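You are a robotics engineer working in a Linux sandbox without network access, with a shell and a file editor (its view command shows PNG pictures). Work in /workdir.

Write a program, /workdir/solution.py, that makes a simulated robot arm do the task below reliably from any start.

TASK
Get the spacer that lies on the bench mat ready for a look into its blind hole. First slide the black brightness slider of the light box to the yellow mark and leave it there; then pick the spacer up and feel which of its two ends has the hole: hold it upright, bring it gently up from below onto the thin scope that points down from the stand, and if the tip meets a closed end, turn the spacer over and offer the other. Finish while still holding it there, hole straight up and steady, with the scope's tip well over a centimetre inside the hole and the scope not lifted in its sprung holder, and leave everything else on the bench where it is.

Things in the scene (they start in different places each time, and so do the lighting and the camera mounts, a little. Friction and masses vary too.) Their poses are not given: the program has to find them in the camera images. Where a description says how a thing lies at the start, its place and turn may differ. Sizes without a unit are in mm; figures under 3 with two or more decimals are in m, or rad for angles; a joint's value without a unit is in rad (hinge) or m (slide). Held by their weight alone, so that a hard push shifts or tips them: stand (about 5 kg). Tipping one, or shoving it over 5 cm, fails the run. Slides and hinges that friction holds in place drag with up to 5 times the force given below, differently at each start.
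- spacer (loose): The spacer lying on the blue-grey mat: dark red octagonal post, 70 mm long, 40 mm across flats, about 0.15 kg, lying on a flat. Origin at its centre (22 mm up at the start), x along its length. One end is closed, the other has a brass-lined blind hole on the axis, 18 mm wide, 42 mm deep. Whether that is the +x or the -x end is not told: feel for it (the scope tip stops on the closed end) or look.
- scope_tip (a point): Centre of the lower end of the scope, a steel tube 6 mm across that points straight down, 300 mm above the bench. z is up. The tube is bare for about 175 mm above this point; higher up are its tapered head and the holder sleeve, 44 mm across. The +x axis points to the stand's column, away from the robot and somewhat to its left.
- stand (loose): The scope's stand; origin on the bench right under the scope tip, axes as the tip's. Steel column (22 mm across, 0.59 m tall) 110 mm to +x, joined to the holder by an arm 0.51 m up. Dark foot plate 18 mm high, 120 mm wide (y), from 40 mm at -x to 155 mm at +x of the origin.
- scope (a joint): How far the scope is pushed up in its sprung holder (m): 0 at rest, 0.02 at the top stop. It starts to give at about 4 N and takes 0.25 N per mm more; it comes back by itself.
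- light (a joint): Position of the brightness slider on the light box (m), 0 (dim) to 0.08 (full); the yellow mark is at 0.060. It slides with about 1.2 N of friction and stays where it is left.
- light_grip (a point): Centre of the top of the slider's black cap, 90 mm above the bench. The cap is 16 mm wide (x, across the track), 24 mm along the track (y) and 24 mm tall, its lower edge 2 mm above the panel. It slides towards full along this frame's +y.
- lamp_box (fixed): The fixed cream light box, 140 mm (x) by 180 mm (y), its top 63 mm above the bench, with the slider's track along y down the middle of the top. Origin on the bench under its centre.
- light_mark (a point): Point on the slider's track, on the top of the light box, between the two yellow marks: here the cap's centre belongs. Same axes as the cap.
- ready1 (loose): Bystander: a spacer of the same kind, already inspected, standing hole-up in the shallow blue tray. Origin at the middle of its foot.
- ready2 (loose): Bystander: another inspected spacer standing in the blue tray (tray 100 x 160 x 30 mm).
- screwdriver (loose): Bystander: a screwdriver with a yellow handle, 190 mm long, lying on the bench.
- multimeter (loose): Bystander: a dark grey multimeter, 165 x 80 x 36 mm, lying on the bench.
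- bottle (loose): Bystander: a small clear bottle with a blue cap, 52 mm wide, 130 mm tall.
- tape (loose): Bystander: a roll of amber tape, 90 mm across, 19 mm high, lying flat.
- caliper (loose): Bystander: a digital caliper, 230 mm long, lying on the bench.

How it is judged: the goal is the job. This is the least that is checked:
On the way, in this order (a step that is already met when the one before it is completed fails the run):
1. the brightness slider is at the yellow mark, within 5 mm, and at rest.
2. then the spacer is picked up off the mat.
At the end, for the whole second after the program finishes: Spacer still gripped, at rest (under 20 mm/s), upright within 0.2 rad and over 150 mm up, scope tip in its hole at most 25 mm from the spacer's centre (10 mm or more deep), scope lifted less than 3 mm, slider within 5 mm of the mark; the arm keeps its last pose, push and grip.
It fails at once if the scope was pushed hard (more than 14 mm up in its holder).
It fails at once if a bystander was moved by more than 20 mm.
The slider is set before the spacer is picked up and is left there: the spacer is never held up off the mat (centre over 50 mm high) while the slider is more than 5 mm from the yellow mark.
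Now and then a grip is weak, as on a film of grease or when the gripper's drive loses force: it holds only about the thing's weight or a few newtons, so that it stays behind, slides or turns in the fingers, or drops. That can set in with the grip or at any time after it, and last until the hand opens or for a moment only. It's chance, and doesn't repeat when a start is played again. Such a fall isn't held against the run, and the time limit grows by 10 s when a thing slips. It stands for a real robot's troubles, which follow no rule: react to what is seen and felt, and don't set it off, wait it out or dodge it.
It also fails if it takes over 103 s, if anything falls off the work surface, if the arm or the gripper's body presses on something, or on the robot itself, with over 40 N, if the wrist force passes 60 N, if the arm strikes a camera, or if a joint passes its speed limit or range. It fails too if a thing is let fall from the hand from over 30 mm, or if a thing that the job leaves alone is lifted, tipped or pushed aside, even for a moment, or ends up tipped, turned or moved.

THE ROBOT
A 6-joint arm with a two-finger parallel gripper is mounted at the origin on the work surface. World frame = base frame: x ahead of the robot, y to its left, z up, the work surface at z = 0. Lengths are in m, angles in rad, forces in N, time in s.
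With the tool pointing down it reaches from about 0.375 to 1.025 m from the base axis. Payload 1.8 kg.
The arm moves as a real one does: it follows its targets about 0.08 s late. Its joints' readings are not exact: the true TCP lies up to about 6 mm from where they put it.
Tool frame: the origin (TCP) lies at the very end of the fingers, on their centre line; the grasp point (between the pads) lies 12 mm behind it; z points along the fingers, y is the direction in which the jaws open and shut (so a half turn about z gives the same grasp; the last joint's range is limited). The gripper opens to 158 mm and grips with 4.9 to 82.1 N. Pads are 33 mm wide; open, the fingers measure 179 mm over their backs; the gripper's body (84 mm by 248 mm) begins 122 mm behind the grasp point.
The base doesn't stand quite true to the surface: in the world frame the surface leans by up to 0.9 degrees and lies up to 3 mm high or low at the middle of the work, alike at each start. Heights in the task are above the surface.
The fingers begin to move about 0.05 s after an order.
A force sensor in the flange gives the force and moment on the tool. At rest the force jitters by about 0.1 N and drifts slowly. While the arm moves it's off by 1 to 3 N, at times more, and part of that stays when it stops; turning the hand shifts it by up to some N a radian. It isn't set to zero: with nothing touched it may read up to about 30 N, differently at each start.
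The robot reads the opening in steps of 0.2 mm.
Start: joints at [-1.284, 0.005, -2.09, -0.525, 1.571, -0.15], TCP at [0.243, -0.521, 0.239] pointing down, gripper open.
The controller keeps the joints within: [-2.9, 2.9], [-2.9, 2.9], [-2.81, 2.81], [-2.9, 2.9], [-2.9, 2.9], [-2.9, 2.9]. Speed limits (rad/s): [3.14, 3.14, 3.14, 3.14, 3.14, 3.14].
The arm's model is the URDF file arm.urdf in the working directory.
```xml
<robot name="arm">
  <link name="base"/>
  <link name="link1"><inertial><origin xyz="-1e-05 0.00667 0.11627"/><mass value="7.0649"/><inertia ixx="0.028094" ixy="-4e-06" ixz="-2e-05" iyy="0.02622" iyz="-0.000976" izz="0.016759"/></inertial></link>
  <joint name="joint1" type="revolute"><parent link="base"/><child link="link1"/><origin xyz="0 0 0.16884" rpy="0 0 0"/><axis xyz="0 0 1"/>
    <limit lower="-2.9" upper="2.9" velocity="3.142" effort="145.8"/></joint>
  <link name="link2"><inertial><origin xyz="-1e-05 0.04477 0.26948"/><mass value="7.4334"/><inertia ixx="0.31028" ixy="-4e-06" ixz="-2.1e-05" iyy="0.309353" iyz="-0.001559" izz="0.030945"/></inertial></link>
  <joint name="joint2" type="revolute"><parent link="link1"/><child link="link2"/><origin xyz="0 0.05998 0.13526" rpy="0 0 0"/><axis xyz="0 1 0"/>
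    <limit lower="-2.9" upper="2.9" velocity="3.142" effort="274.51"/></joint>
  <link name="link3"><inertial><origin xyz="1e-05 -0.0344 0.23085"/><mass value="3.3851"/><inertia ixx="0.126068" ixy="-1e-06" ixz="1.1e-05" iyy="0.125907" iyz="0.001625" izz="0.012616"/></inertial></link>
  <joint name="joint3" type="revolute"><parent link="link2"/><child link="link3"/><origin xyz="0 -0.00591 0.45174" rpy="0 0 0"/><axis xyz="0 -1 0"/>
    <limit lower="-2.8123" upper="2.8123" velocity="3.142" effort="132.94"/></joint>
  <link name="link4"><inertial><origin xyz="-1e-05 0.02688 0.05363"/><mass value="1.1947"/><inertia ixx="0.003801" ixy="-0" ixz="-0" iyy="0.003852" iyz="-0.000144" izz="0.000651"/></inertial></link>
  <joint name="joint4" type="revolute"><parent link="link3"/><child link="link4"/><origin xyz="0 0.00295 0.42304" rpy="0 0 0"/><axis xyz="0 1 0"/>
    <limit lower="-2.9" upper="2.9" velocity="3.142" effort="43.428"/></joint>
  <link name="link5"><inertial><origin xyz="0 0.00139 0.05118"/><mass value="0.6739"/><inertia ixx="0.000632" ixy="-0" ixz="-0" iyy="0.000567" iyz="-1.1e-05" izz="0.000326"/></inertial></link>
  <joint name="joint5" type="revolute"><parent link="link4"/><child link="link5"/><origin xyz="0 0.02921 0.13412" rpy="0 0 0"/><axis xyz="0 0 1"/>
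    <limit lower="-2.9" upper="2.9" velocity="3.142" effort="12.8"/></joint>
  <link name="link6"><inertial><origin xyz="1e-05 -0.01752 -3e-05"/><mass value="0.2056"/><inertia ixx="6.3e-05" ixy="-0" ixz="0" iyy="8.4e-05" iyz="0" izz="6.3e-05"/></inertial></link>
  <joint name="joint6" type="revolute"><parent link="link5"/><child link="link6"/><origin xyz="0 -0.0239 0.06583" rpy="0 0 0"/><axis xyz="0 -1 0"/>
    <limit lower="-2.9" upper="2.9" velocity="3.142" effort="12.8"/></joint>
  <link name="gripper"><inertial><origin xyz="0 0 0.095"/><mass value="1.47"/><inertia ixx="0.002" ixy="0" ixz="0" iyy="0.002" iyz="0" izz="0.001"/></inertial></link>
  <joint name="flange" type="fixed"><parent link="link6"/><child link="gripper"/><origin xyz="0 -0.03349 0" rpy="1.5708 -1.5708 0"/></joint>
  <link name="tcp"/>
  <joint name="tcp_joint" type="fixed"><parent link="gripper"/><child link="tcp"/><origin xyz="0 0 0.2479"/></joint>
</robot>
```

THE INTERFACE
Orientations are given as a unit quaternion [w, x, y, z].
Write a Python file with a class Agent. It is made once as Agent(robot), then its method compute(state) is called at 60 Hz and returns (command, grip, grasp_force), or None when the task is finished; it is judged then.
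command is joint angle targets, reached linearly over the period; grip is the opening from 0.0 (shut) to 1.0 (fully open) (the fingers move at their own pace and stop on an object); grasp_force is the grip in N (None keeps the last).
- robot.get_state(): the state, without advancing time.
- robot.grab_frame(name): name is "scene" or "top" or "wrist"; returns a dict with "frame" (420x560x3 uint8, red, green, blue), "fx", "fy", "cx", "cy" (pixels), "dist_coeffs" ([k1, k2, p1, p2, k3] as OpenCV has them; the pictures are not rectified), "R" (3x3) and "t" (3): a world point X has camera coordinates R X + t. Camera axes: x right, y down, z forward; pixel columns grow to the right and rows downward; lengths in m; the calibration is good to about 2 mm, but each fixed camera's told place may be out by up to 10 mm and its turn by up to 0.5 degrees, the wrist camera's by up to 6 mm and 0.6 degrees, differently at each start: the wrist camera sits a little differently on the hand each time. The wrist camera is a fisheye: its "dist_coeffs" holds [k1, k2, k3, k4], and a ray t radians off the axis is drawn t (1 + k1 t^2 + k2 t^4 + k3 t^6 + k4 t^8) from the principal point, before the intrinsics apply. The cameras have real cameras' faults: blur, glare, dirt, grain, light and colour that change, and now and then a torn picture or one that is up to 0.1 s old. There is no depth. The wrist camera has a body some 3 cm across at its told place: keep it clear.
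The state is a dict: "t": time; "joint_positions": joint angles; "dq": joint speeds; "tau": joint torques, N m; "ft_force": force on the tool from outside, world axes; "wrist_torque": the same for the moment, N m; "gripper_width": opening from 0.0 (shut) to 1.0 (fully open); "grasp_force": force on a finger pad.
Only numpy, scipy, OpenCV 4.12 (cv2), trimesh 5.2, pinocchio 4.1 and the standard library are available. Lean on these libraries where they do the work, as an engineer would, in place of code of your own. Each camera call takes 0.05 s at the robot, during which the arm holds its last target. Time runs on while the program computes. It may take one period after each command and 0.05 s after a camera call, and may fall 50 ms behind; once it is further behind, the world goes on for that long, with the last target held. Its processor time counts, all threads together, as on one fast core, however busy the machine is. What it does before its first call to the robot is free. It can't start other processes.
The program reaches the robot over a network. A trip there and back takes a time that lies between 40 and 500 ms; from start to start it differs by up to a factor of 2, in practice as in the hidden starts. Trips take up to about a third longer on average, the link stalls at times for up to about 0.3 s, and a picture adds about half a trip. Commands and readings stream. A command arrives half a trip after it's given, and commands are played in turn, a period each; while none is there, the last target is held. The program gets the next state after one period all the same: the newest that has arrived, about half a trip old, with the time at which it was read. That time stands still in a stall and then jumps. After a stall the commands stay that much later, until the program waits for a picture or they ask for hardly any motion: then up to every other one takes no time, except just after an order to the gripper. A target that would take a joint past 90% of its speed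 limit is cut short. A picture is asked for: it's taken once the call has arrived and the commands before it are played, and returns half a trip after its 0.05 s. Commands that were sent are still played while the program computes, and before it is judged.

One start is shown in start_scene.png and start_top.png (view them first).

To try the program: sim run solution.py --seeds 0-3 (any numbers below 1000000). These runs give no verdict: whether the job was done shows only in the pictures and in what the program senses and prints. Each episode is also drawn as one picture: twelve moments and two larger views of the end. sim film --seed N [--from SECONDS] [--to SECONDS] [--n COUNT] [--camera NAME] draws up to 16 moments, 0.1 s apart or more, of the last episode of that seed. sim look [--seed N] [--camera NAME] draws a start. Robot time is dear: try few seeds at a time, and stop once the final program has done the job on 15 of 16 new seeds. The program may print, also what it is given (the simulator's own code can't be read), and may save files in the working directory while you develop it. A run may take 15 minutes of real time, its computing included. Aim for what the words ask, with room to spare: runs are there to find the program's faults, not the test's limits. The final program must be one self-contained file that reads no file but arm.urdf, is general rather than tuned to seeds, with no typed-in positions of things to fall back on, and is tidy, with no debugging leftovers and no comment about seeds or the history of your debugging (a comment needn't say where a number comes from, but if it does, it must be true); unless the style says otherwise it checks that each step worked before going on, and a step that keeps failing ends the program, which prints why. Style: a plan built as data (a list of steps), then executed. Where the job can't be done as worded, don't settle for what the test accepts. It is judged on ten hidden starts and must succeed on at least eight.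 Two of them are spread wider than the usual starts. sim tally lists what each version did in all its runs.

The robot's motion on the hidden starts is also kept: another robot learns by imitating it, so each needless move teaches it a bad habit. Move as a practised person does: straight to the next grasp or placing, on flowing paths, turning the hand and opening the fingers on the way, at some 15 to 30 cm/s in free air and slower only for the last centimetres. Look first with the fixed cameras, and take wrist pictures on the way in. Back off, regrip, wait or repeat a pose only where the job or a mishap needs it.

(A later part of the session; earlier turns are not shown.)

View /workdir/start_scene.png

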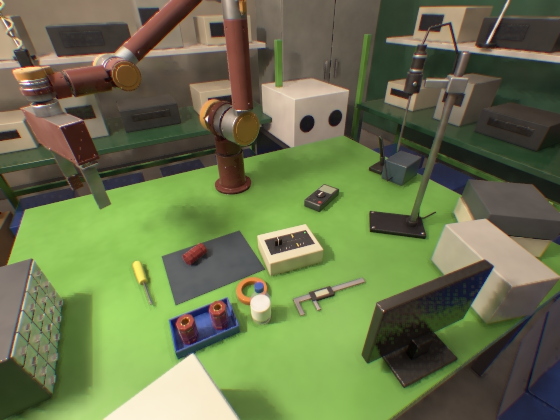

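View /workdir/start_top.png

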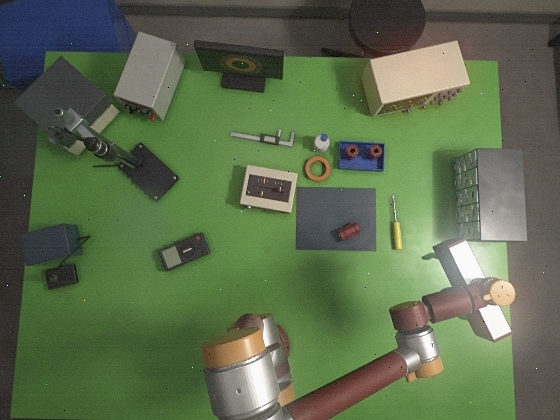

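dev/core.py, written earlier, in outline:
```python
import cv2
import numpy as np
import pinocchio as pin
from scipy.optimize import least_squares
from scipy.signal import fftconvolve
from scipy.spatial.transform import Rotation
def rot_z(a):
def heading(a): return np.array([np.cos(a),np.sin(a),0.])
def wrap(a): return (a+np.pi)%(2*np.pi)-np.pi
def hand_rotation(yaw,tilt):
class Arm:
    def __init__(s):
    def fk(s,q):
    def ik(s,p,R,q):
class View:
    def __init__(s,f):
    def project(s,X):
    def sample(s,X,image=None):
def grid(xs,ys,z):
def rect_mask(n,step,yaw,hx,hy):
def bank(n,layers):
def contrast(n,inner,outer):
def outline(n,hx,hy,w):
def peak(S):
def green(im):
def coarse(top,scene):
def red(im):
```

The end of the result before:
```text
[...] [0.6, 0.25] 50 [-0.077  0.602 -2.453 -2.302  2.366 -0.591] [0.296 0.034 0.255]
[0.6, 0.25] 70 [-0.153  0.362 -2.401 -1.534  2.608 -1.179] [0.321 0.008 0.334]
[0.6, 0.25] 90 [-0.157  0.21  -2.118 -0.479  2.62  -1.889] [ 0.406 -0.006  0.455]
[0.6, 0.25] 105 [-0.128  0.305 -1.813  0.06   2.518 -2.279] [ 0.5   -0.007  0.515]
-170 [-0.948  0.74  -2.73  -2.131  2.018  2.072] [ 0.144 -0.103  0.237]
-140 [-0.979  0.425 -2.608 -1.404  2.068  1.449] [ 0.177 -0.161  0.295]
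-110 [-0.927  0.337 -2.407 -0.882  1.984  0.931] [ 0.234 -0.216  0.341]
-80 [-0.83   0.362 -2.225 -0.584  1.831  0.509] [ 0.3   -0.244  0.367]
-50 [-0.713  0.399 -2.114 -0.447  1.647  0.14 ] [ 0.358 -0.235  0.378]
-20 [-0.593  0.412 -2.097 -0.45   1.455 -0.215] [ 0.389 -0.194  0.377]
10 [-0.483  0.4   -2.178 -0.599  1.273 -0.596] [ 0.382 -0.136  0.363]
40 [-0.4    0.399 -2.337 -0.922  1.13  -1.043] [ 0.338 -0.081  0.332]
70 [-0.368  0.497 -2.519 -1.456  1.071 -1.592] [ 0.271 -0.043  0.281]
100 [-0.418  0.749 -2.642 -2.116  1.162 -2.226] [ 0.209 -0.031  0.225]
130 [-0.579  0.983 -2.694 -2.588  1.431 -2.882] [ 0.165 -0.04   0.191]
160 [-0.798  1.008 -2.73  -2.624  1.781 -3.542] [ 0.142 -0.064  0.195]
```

```bash
cd /workdir; cat > dev/ex1.py <<'E'
import sys,pickle,os; sys.path.insert(0,'/workdir/dev')
from core import *
def offer_q(A,p,pitch):
    s=max(np.sin(pitch)/np.cos(.5),np.sin(.32)); dip=np.arccos(np.sin(pitch)/s)
    rel=np.pi/2+np.arctan2(s*np.sin(dip),np.sqrt(1-s*s))
    q=np.array([0,.1,-2.1,-.53+dip,np.pi-np.arcsin(s),-np.pi/2-dip]); q[0]=np.arctan2(p[1],p[0])-.6
    for _ in range(8): q=A.ik(p,hand_rotation(q[0]+rel,np.pi/2-pitch),q)
    return q
def down_q(A,p,yaw,tilt):
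    a=np.arctan2(p[1],p[0])-.17
    return A.ik(p,hand_rotation(yaw,tilt),np.array([a,.2,-2.3,-.9,1.57,-wrap(yaw-a)]))
class Agent:
    def __init__(s,r):
        s.r=r; s.A=Arm(); s.st=r.get_state(); s.q=s.st['joint_positions'].copy(); s.g=1.; s.fr=[]; s.log=[]; s.gen=s.run()
    def grab(s,n,tag):
        f=s.r.grab_frame(n); f.update(name=n,tag=tag,q=s.q.copy(),g=s.g); s.fr.append(f); return View(f)
    def move(s,*legs):
        A=s.A; q=s.q; p=A.fk(q)[0]; rows=[np.r_[q,p]]
        for q1,v in legs:
            p1=A.fk(q1)[0]; T=max(np.linalg.norm(p1-p)/v,np.abs(q1-q).max()/1.6)
            rows+=list(np.linspace(np.r_[q,p],np.r_[q1,p1],int(T/DT)+2)[1:]); q,p=q1,p1
        w=np.hanning(27)[1:-1]; rows=fftconvolve(np.pad(rows,((24,24),(0,0)),'edge'),(w/w.sum())[:,None],'valid')
        for r in rows:
            s.q=A.ik(r[6:],A.fk(r[:6])[1],r[:6]); yield
        for _ in range(6): yield
    def run(s):
        A=s.A
        t=s.grab('top','start'); c=s.grab('scene','start'); s.grab('wrist','start')
        b,_,f,_,_=coarse(t,c); sp=coarse_spacer(t,c)[0]; tip=np.r_[f[:2]-.0575*heading(f[2])[:2],.3]
        print(b,sp,tip)
        cap=np.r_[b[:2],0]+rot_z(b[2])@[0,-.02,.09]; s.g=.5
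        yield from s.move((down_q(A,cap+[0,0,.07],b[2],0),.28)); s.grab('wrist','hover')
        yield from s.move((down_q(A,cap+[0,0,.035],b[2],0),.28)); s.grab('wrist','low')
        yaw=sp[2]; P=np.r_[sp[:2],.025]; R=hand_rotation(yaw,-.35)
        yield from s.move((down_q(A,cap+[0,0,.07],b[2],0),.28),(down_q(A,P+[0,0,.09]+.03*heading(yaw),yaw,-.35),.28)); s.grab('wrist','pre')
        s.g=.25
        rad=heading(np.arctan2(tip[1],tip[0])); 
        q=offer_q(A,tip-[0,0,.085]-.09*rad,.35)
        yield from s.move((down_q(A,P+[0,0,.16],yaw,-.35),.28),(q,.28)); s.grab('wrist','s1'); print(q)
        q=offer_q(A,tip-[0,0,.065],.35); print(q)
        yield from s.move((q,.2)); s.grab('wrist','s2'); s.grab('scene','s2')
        q=offer_q(A,tip-[0,0,.05],.35)
        yield from s.move((q,.015))
        for _ in range(40): yield
        i=0
        while os.path.exists(f'data/ex_{i}.pkl'): i+=1
        pickle.dump((s.fr,s.log,b,sp,tip),open(f'data/ex_{i}.pkl','wb'))
    def compute(s,st):
        s.st=st; s.log.append((st,s.q.copy()))
        try: next(s.gen)
        except StopIteration: return None
        return s.q,s.g,30.
E
sim run dev/ex1.py --seeds 0-1
```

```text
seed 0: ran (14.46 s, 0.46 s of it while the program computed)
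  peaks (forces smoothed over 0.04 s; joint_speed as a share of its limit): {'wrist_N': 3.11, 'joint_speed': 0.44}
  printed:
    [0.445 0.055 0.   ] [ 0.38       -0.225       0.91629786] [0.61687693 0.1879957  0.3       ]
    [-0.40121473  0.12135716 -2.38727511 -0.43783997  2.74016912 -2.10640934]
    [-0.28937122  0.28170327 -2.09979135 -0.31070841  2.74017053 -2.10640273]
seed 1: ran (15.26 s, 0.47 s of it while the program computed)
  peaks (forces smoothed over 0.04 s; joint_speed as a share of its limit): {'wrist_N': 3.11, 'joint_speed': 0.46}
  printed:
    [0.535      0.095      0.39269908] [ 0.505      -0.205       1.43989663] [0.43499622 0.34938218 0.3       ]
    [-0.18852783 -0.15618245 -2.65616657 -0.42918697  2.740168   -2.10641461]
    [-0.0157854   0.07911264 -2.36042534 -0.36874605  2.7401692  -2.10640894]
seed 0 drawn, picture: /workdir/pics/film_14_0.png
seed 1 drawn, picture: /workdir/pics/film_14_1.png
2 run
```

```bash
cd /workdir; cat > dev/show.py <<'E'
import pickle,cv2,numpy as np,sys
rows=[]
for n in sys.argv[1:]:
    fr=pickle.load(open(f'data/{n}.pkl','rb'))[0]
    ims=[cv2.resize(f['frame'][40:280,160:400],None,fx=2.3,fy=2.3,interpolation=cv2.INTER_CUBIC) for f in fr if f['name']=='wrist' and f['tag']!='start']
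    ims+= [ims[0]*0]*(-len(ims)%3)
    rows+=[np.hstack(ims[i:i+3]) for i in range(0,len(ims),3)]
cv2.imwrite('pics/a.png',np.vstack(rows)[...,::-1])
E
python3 dev/show.py ex_0 ex_1
python3 - <<'E'
import pickle,numpy as np
np.set_printoptions(precision=3,suppress=True,linewidth=200)
L=pickle.load(open('/workdir/data/ex_0.pkl','rb'))[1]
for st,q in L[::14]: print(round(st['t'],2),st['ft_force'],st['wrist_torque'],round(np.abs(st['dq']).max(),2),round(st['gripper_width'],3),(q-st['joint_positions'])*1000)
E
```

View /workdir/pics/a.png

View /workdir/pics/film_14_0.png

```text
0.0 [ 2.656  4.825 -8.064] [ 0.149 -0.015  0.041] 0.01 1.001 [0. 0. 0. 0. 0. 0.]
1.41 [ 3.069  4.825 -7.99 ] [ 0.137 -0.016  0.035] 0.0 0.958 [ 12.104 -15.631 -20.541  -4.861  -0.065  -9.741]
1.62 [ 2.129  4.861 -5.688] [0.08  0.029 0.044] 0.24 0.577 [  71.589  -77.383 -104.208  -24.655    0.062  -44.019]
1.84 [ 1.605  4.787 -8.313] [0.131 0.064 0.041] 0.45 0.5 [ 103.221  -91.875 -112.706  -25.219   -0.299  -41.939]
2.1 [ 0.436  4.958 -7.145] [0.141 0.048 0.039] 0.41 0.5 [110.712 -70.797 -85.909 -17.95   -0.616 -20.792]
2.33 [ 0.147  5.903 -7.548] [0.119 0.057 0.056] 0.48 0.5 [132.879 -55.985 -72.046 -17.925  -0.488  -3.135]
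2.56 [-0.976  4.536 -7.363] [0.114 0.079 0.034] 0.56 0.5 [151.112 -30.708 -53.899 -24.203  -0.359  16.043]
2.81 [-1.347  4.112 -8.655] [0.093 0.115 0.042] 0.63 0.5 [155.184   3.321 -31.887 -35.432  -0.282  31.501]
3.03 [-1.972  2.683 -6.959] [0.101 0.155 0.049] 0.68 0.5 [168.031  40.382 -13.21  -51.733  -0.003  39.798]
3.27 [-2.839  3.082 -7.525] [0.06  0.157 0.052] 0.69 0.5 [161.332  75.217   7.403 -61.11    0.048  37.738]
3.5 [ -3.391   3.644 -10.185] [0.074 0.202 0.04 ] 0.67 0.5 [143.314  91.18   31.677 -60.571  -0.149  28.509]
3.73 [-3.661  3.9   -8.584] [0.223 0.098 0.05 ] 0.39 0.5 [ 32.241  30.385  12.238 -18.893  -1.241   7.779]
4.22 [-4.436  2.137 -8.079] [0.037 0.155 0.05 ] 0.01 0.5 [ 0.833  7.444 -2.399 -9.764 -0.106  0.419]
4.45 [-4.824  2.707 -8.28 ] [0.027 0.256 0.058] 0.26 0.5 [   0.538   78.588  -35.644 -109.133   -0.066    0.154]
4.68 [-4.962  0.337 -8.85 ] [-0.001  0.176  0.045] 0.35 0.5 [  0.457  17.51  -12.425 -26.805   0.134   0.141]
5.16 [-4.918  2.022 -8.551] [0.054 0.162 0.039] 0.01 0.5 [ -0.075 -20.339   5.632  26.312  -0.346  -0.344]
5.39 [ -5.618   3.178 -10.952] [0.081 0.265 0.036] 0.48 0.5 [ -32.229  -70.37    28.476   99.493  -34.662 -123.084]
5.59 [-5.548  3.928 -5.184] [0.201 0.097 0.022] 1.02 0.5 [ -99.44    18.344   -4.042    3.464  -96.871 -341.609]
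5.85 [-5.459 -0.765 -8.888] [0.141 0.123 0.001] 1.39 0.5 [ -96.888   59.887    1.138  -34.546  -92.737 -330.021]
6.09 [-4.757 -0.623 -7.552] [ 0.279 -0.078  0.03 ] 1.39 0.5 [ -91.053   79.878   20.225  -40.024  -89.535 -312.478]
6.33 [-6.658 -5.024 -4.986] [ 0.273 -0.213  0.071] 1.15 0.5 [ -44.008   42.711   18.346  -19.095  -41.73  -139.698]
6.78 [-5.637 -3.388 -6.343] [ 0.377 -0.269  0.032] 0.02 0.5 [-3.94   1.783  1.693 -0.445 -1.57  -1.323]
7.03 [-5.321 -3.69  -6.429] [ 0.405 -0.252  0.015] 0.02 0.354 [-20.12  -65.871  11.448  70.181  -1.93  -20.955]
7.27 [-5.946 -2.226 -8.36 ] [ 0.5   -0.345  0.011] 0.63 0.251 [ -39.884 -137.695   51.064  182.57    47.755  -69.37 ]
7.48 [-5.971 -4.388 -5.131] [ 0.114 -0.148  0.058] 0.78 0.249 [ -12.326  -42.157   72.351  182.246  224.653 -130.487]
7.74 [-5.777 -4.059 -6.708] [-0.163 -0.173  0.095] 0.98 0.249 [  -6.495   12.037   50.996  118.906  227.515 -126.808]
7.97 [-5.877 -6.009 -8.284] [-0.655 -0.112  0.136] 0.96 0.249 [  -0.262   40.243   27.502   82.353  228.378 -123.742]
8.18 [-5.616 -4.023 -8.895] [-0.979 -0.066  0.128] 0.97 0.249 [  12.785   61.17     3.655   52.678  264.116 -134.443]
8.43 [ -6.035  -6.023 -11.301] [-1.461  0.069  0.177] 0.99 0.249 [  38.426   70.817  -29.744   -4.435  258.257 -109.824]
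8.68 [ -3.611  -5.115 -13.643] [-1.795  0.184  0.189] 1.03 0.249 [  61.57    85.906  -63.483 -100.733  256.475  -64.165]
8.89 [ -3.414  -3.523 -13.211] [-1.933  0.237  0.091] 0.88 0.249 [ 37.698  47.612 -40.576 -88.462 118.288  -3.52 ]
9.43 [ -2.893  -2.251 -12.645] [-2.005  0.331  0.127] 0.02 0.249 [ 2.564  2.327 -0.606 -0.644  3.16   1.203]
9.66 [ -2.84   -3.16  -12.882] [-2.007  0.314  0.118] 0.01 0.249 [32.146 42.395 66.869 17.31   2.899  9.621]
9.9 [ -4.632  -2.102 -13.038] [-1.967  0.302  0.136] 0.52 0.249 [ 62.003  88.174 162.99   76.418   0.391   1.332]
10.11 [ -2.559  -2.922 -13.263] [-2.018  0.182  0.113] 0.63 0.249 [ 37.478  57.16  117.551  72.233  -2.076  -9.711]
10.88 [ -3.014  -2.477 -12.476] [-2.023  0.092  0.108] 0.0 0.249 [-0.407 -1.93   0.574  0.589 -0.385 -0.302]
11.12 [ -2.92   -2.617 -12.971] [-2.03   0.093  0.11 ] 0.0 0.249 [-0.488 -4.03   1.008  3.096 -0.131 -0.127]
11.33 [ -3.435  -2.665 -13.36 ] [-2.041  0.1    0.127] 0.03 0.249 [-0.504 -7.651  2.847  8.942  0.01  -0.019]
11.57 [ -2.864  -2.607 -13.131] [-2.045  0.092  0.1  ] 0.04 0.249 [-0.441 -6.429  2.787  9.193 -0.009 -0.035]
11.82 [ -2.779  -2.709 -12.873] [-2.045  0.106  0.112] 0.04 0.249 [-0.471 -5.719  2.718  8.48   0.002 -0.014]
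12.06 [ -2.432  -2.416 -13.501] [-2.051  0.099  0.112] 0.03 0.249 [-0.45  -4.905  2.432  7.436 -0.018  0.019]
12.28 [ -2.897  -2.493 -13.347] [-2.026  0.087  0.118] 0.02 0.249 [-0.442 -0.865  0.418  1.592 -0.06   0.017]
12.52 [ -2.72   -2.401 -13.538] [-2.038  0.106  0.123] 0.0 0.249 [-0.465  0.028  0.077 -0.122  0.048 -0.005]
12.73 [ -3.19   -2.327 -13.197] [-2.039  0.096  0.139] 0.0 0.249 [-0.471  0.041  0.044 -0.062  0.026 -0.007]
12.97 [ -2.7    -2.307 -13.144] [-2.033  0.108  0.123] 0.0 0.249 [-0.444  0.067  0.038 -0.069 -0.033  0.03 ]
```

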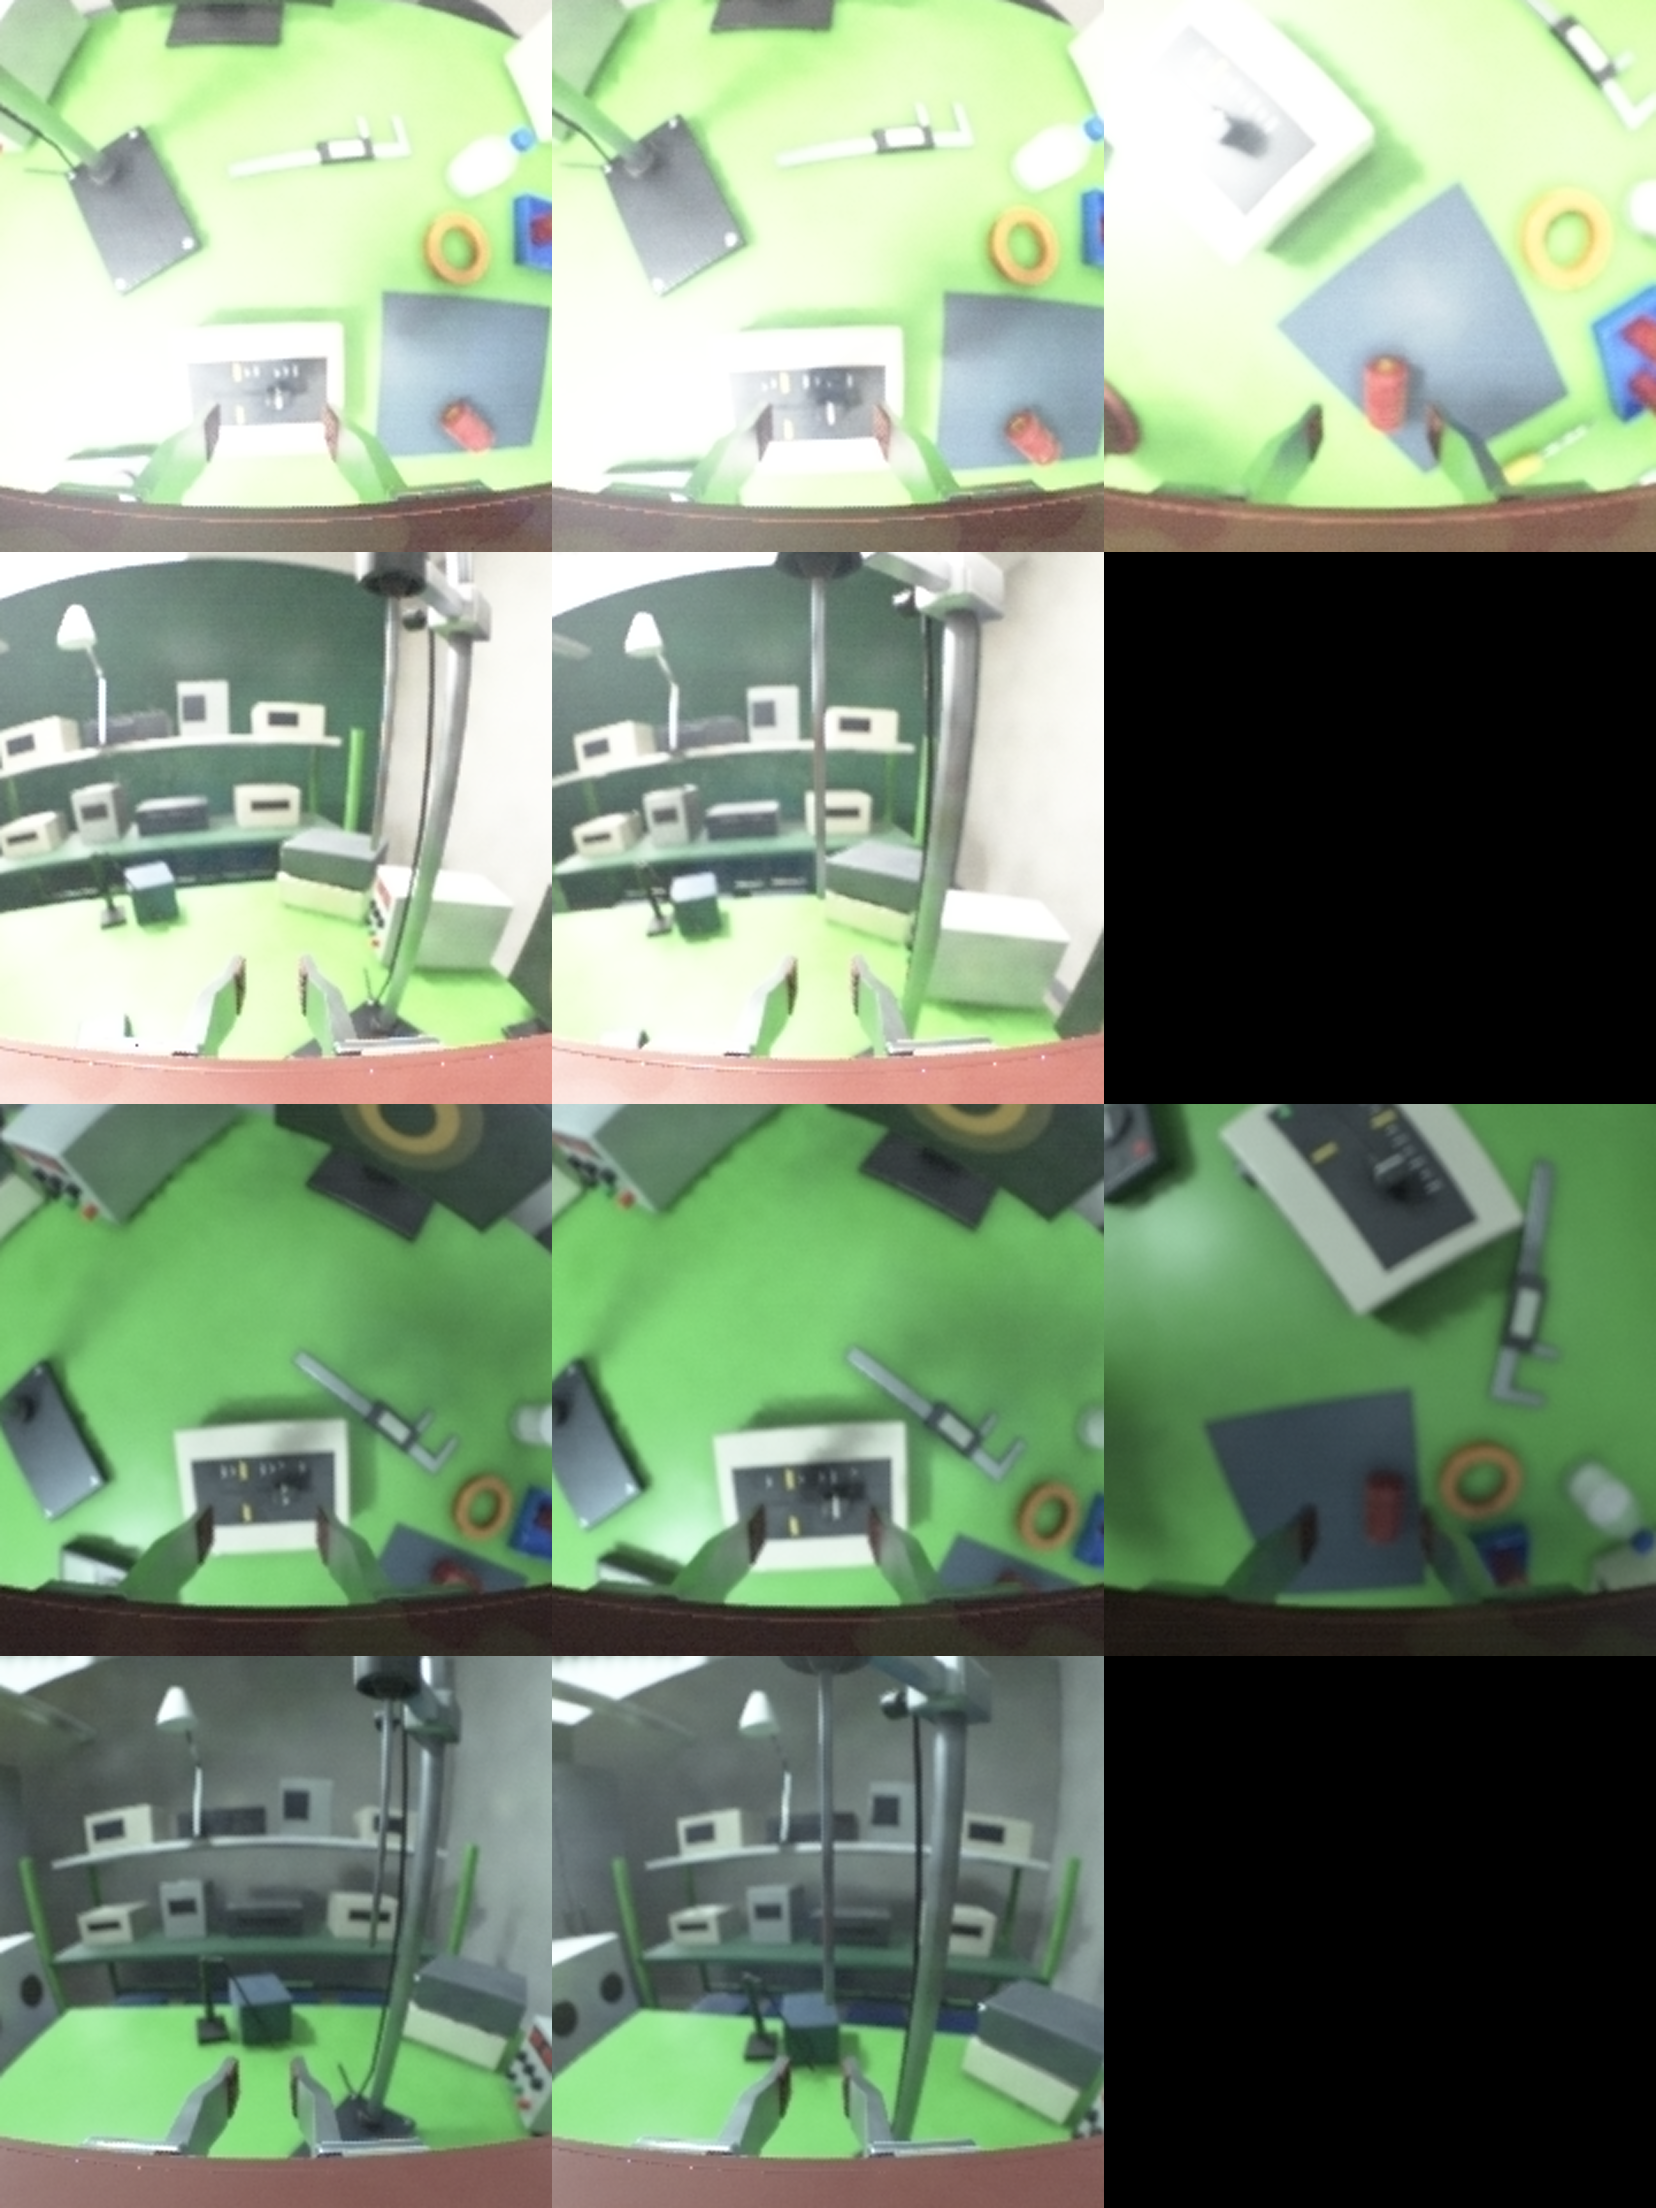

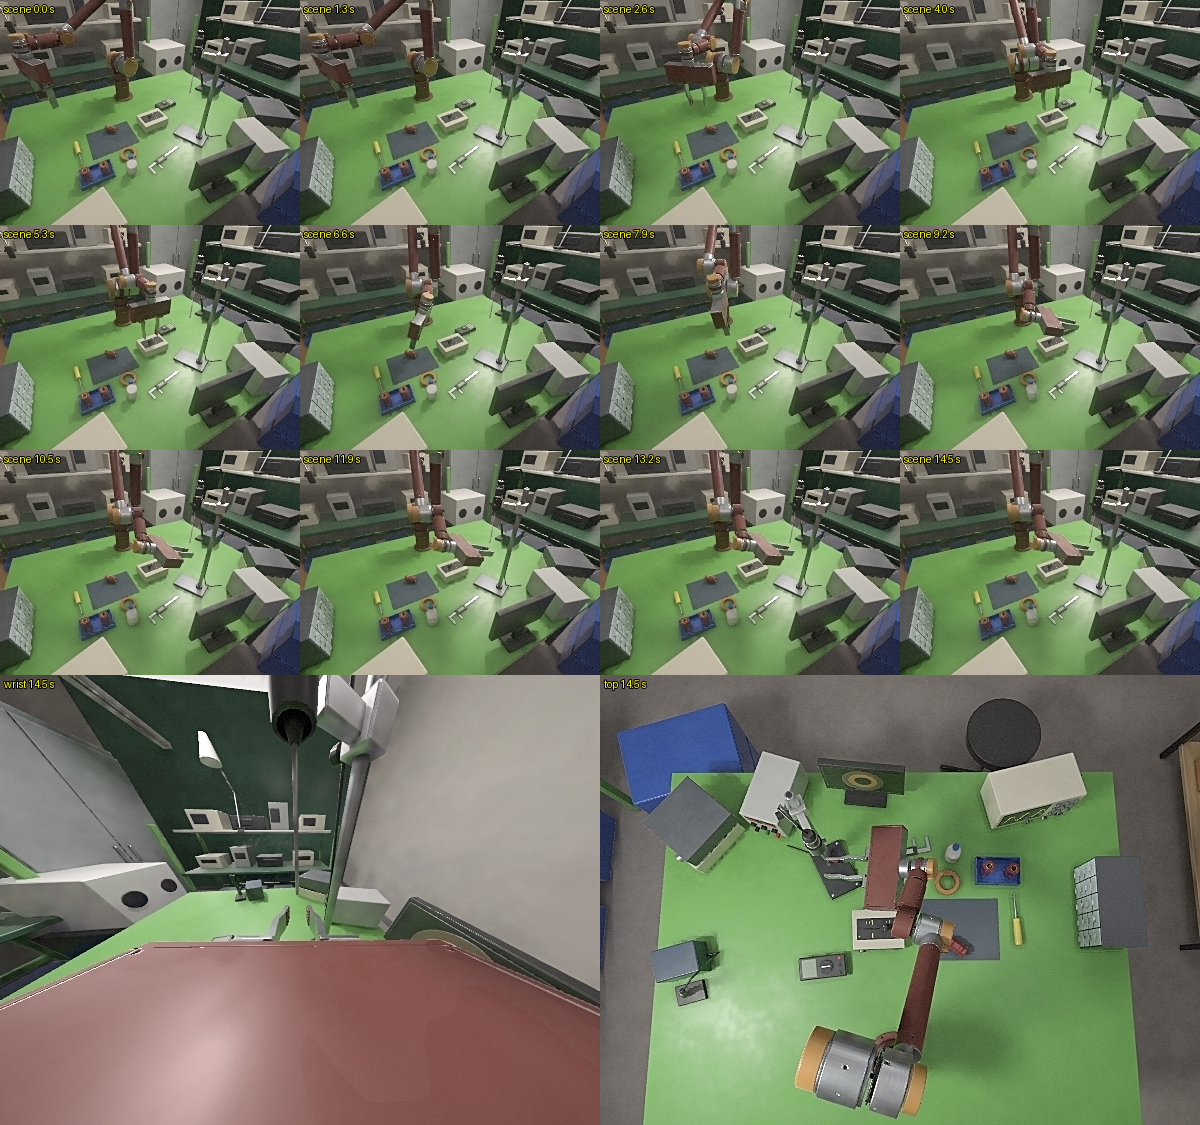

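```bash
cd /workdir; cat > dev/t2.py <<'E'
import sys,pickle; sys.path.insert(0,'dev'); from core import *
A=Arm(); acc=[];body=[]
for i in range(12):
    f=pickle.load(open(f'data/start_{i}.pkl','rb'))[2]; v=View(f); p,R=A.fk(f['state']['joint_positions'])
    row=[]
    for sg in(-1,1):
        G=grid(np.arange(.04,-.04,-.0005),np.arange(-.06,.04,.0005),0.); L=np.stack([G[...,0],0*G[...,0]+sg*.079,G[...,1]],-1)
        row.append(v.sample(p+L@R.T))
    acc.append(np.vstack(row)); 
    G=grid(np.arange(-.1,-.27,-.001),np.arange(-.16,.16,.001),0.); L=np.stack([0*G[...,0]+.042,G[...,1],G[...,0]],-1); body.append(v.sample(p+L@R.T))
for a in acc:
    for y in (47,113,207,273): a[y,::4]=255
    a[::4,144]=255; a[::4,96]=255
for a in body: a[22,::4]=255; a[::4,36]=255;a[::4,284]=255
im=np.vstack([np.hstack(acc[:8]),np.hstack(body[:5]),np.hstack(body[5:10])])
cv2.imwrite('pics/a.png',np.clip(255*(im/255)**.7,0,255)[...,::-1])
out=[]
for i in range(2):
    fr,_,b,sp,tip=pickle.load(open(f'data/ex_{i}.pkl','rb'))
    row=[]
    for f in fr:
        v=View(f)
        if f['tag'] in('low',):
            G=grid(np.arange(.1,-.1,-.0005),np.arange(.11,-.11,-.0005),.063); row.append(v.sample(np.r_[b[:2],0]+G@rot_z(b[2]).T))
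        if f['tag'] in('s1','s2') and f['name']=='wrist':
            d=tip-v.C; n=np.cross(d,UP); n/=np.linalg.norm(n)
            G=grid(np.arange(.3,-.1,-.001),np.arange(-.1,.1,.001),0.); row.append(v.sample(tip+G[...,:1]*UP+G[...,1:2]*n))
    out.append(np.hstack(row))
cv2.imwrite('pics/b.png',cv2.resize(np.vstack(out),None,fx=2,fy=2)[...,::-1])
E
python3 dev/t2.py
```

View /workdir/pics/a.png

View /workdir/pics/b.png

```text
[ WARN:0@0.745] global loadsave.cpp:1063 imwrite_ Unsupported depth image for selected encoder is fallbacked to CV_8U.
```

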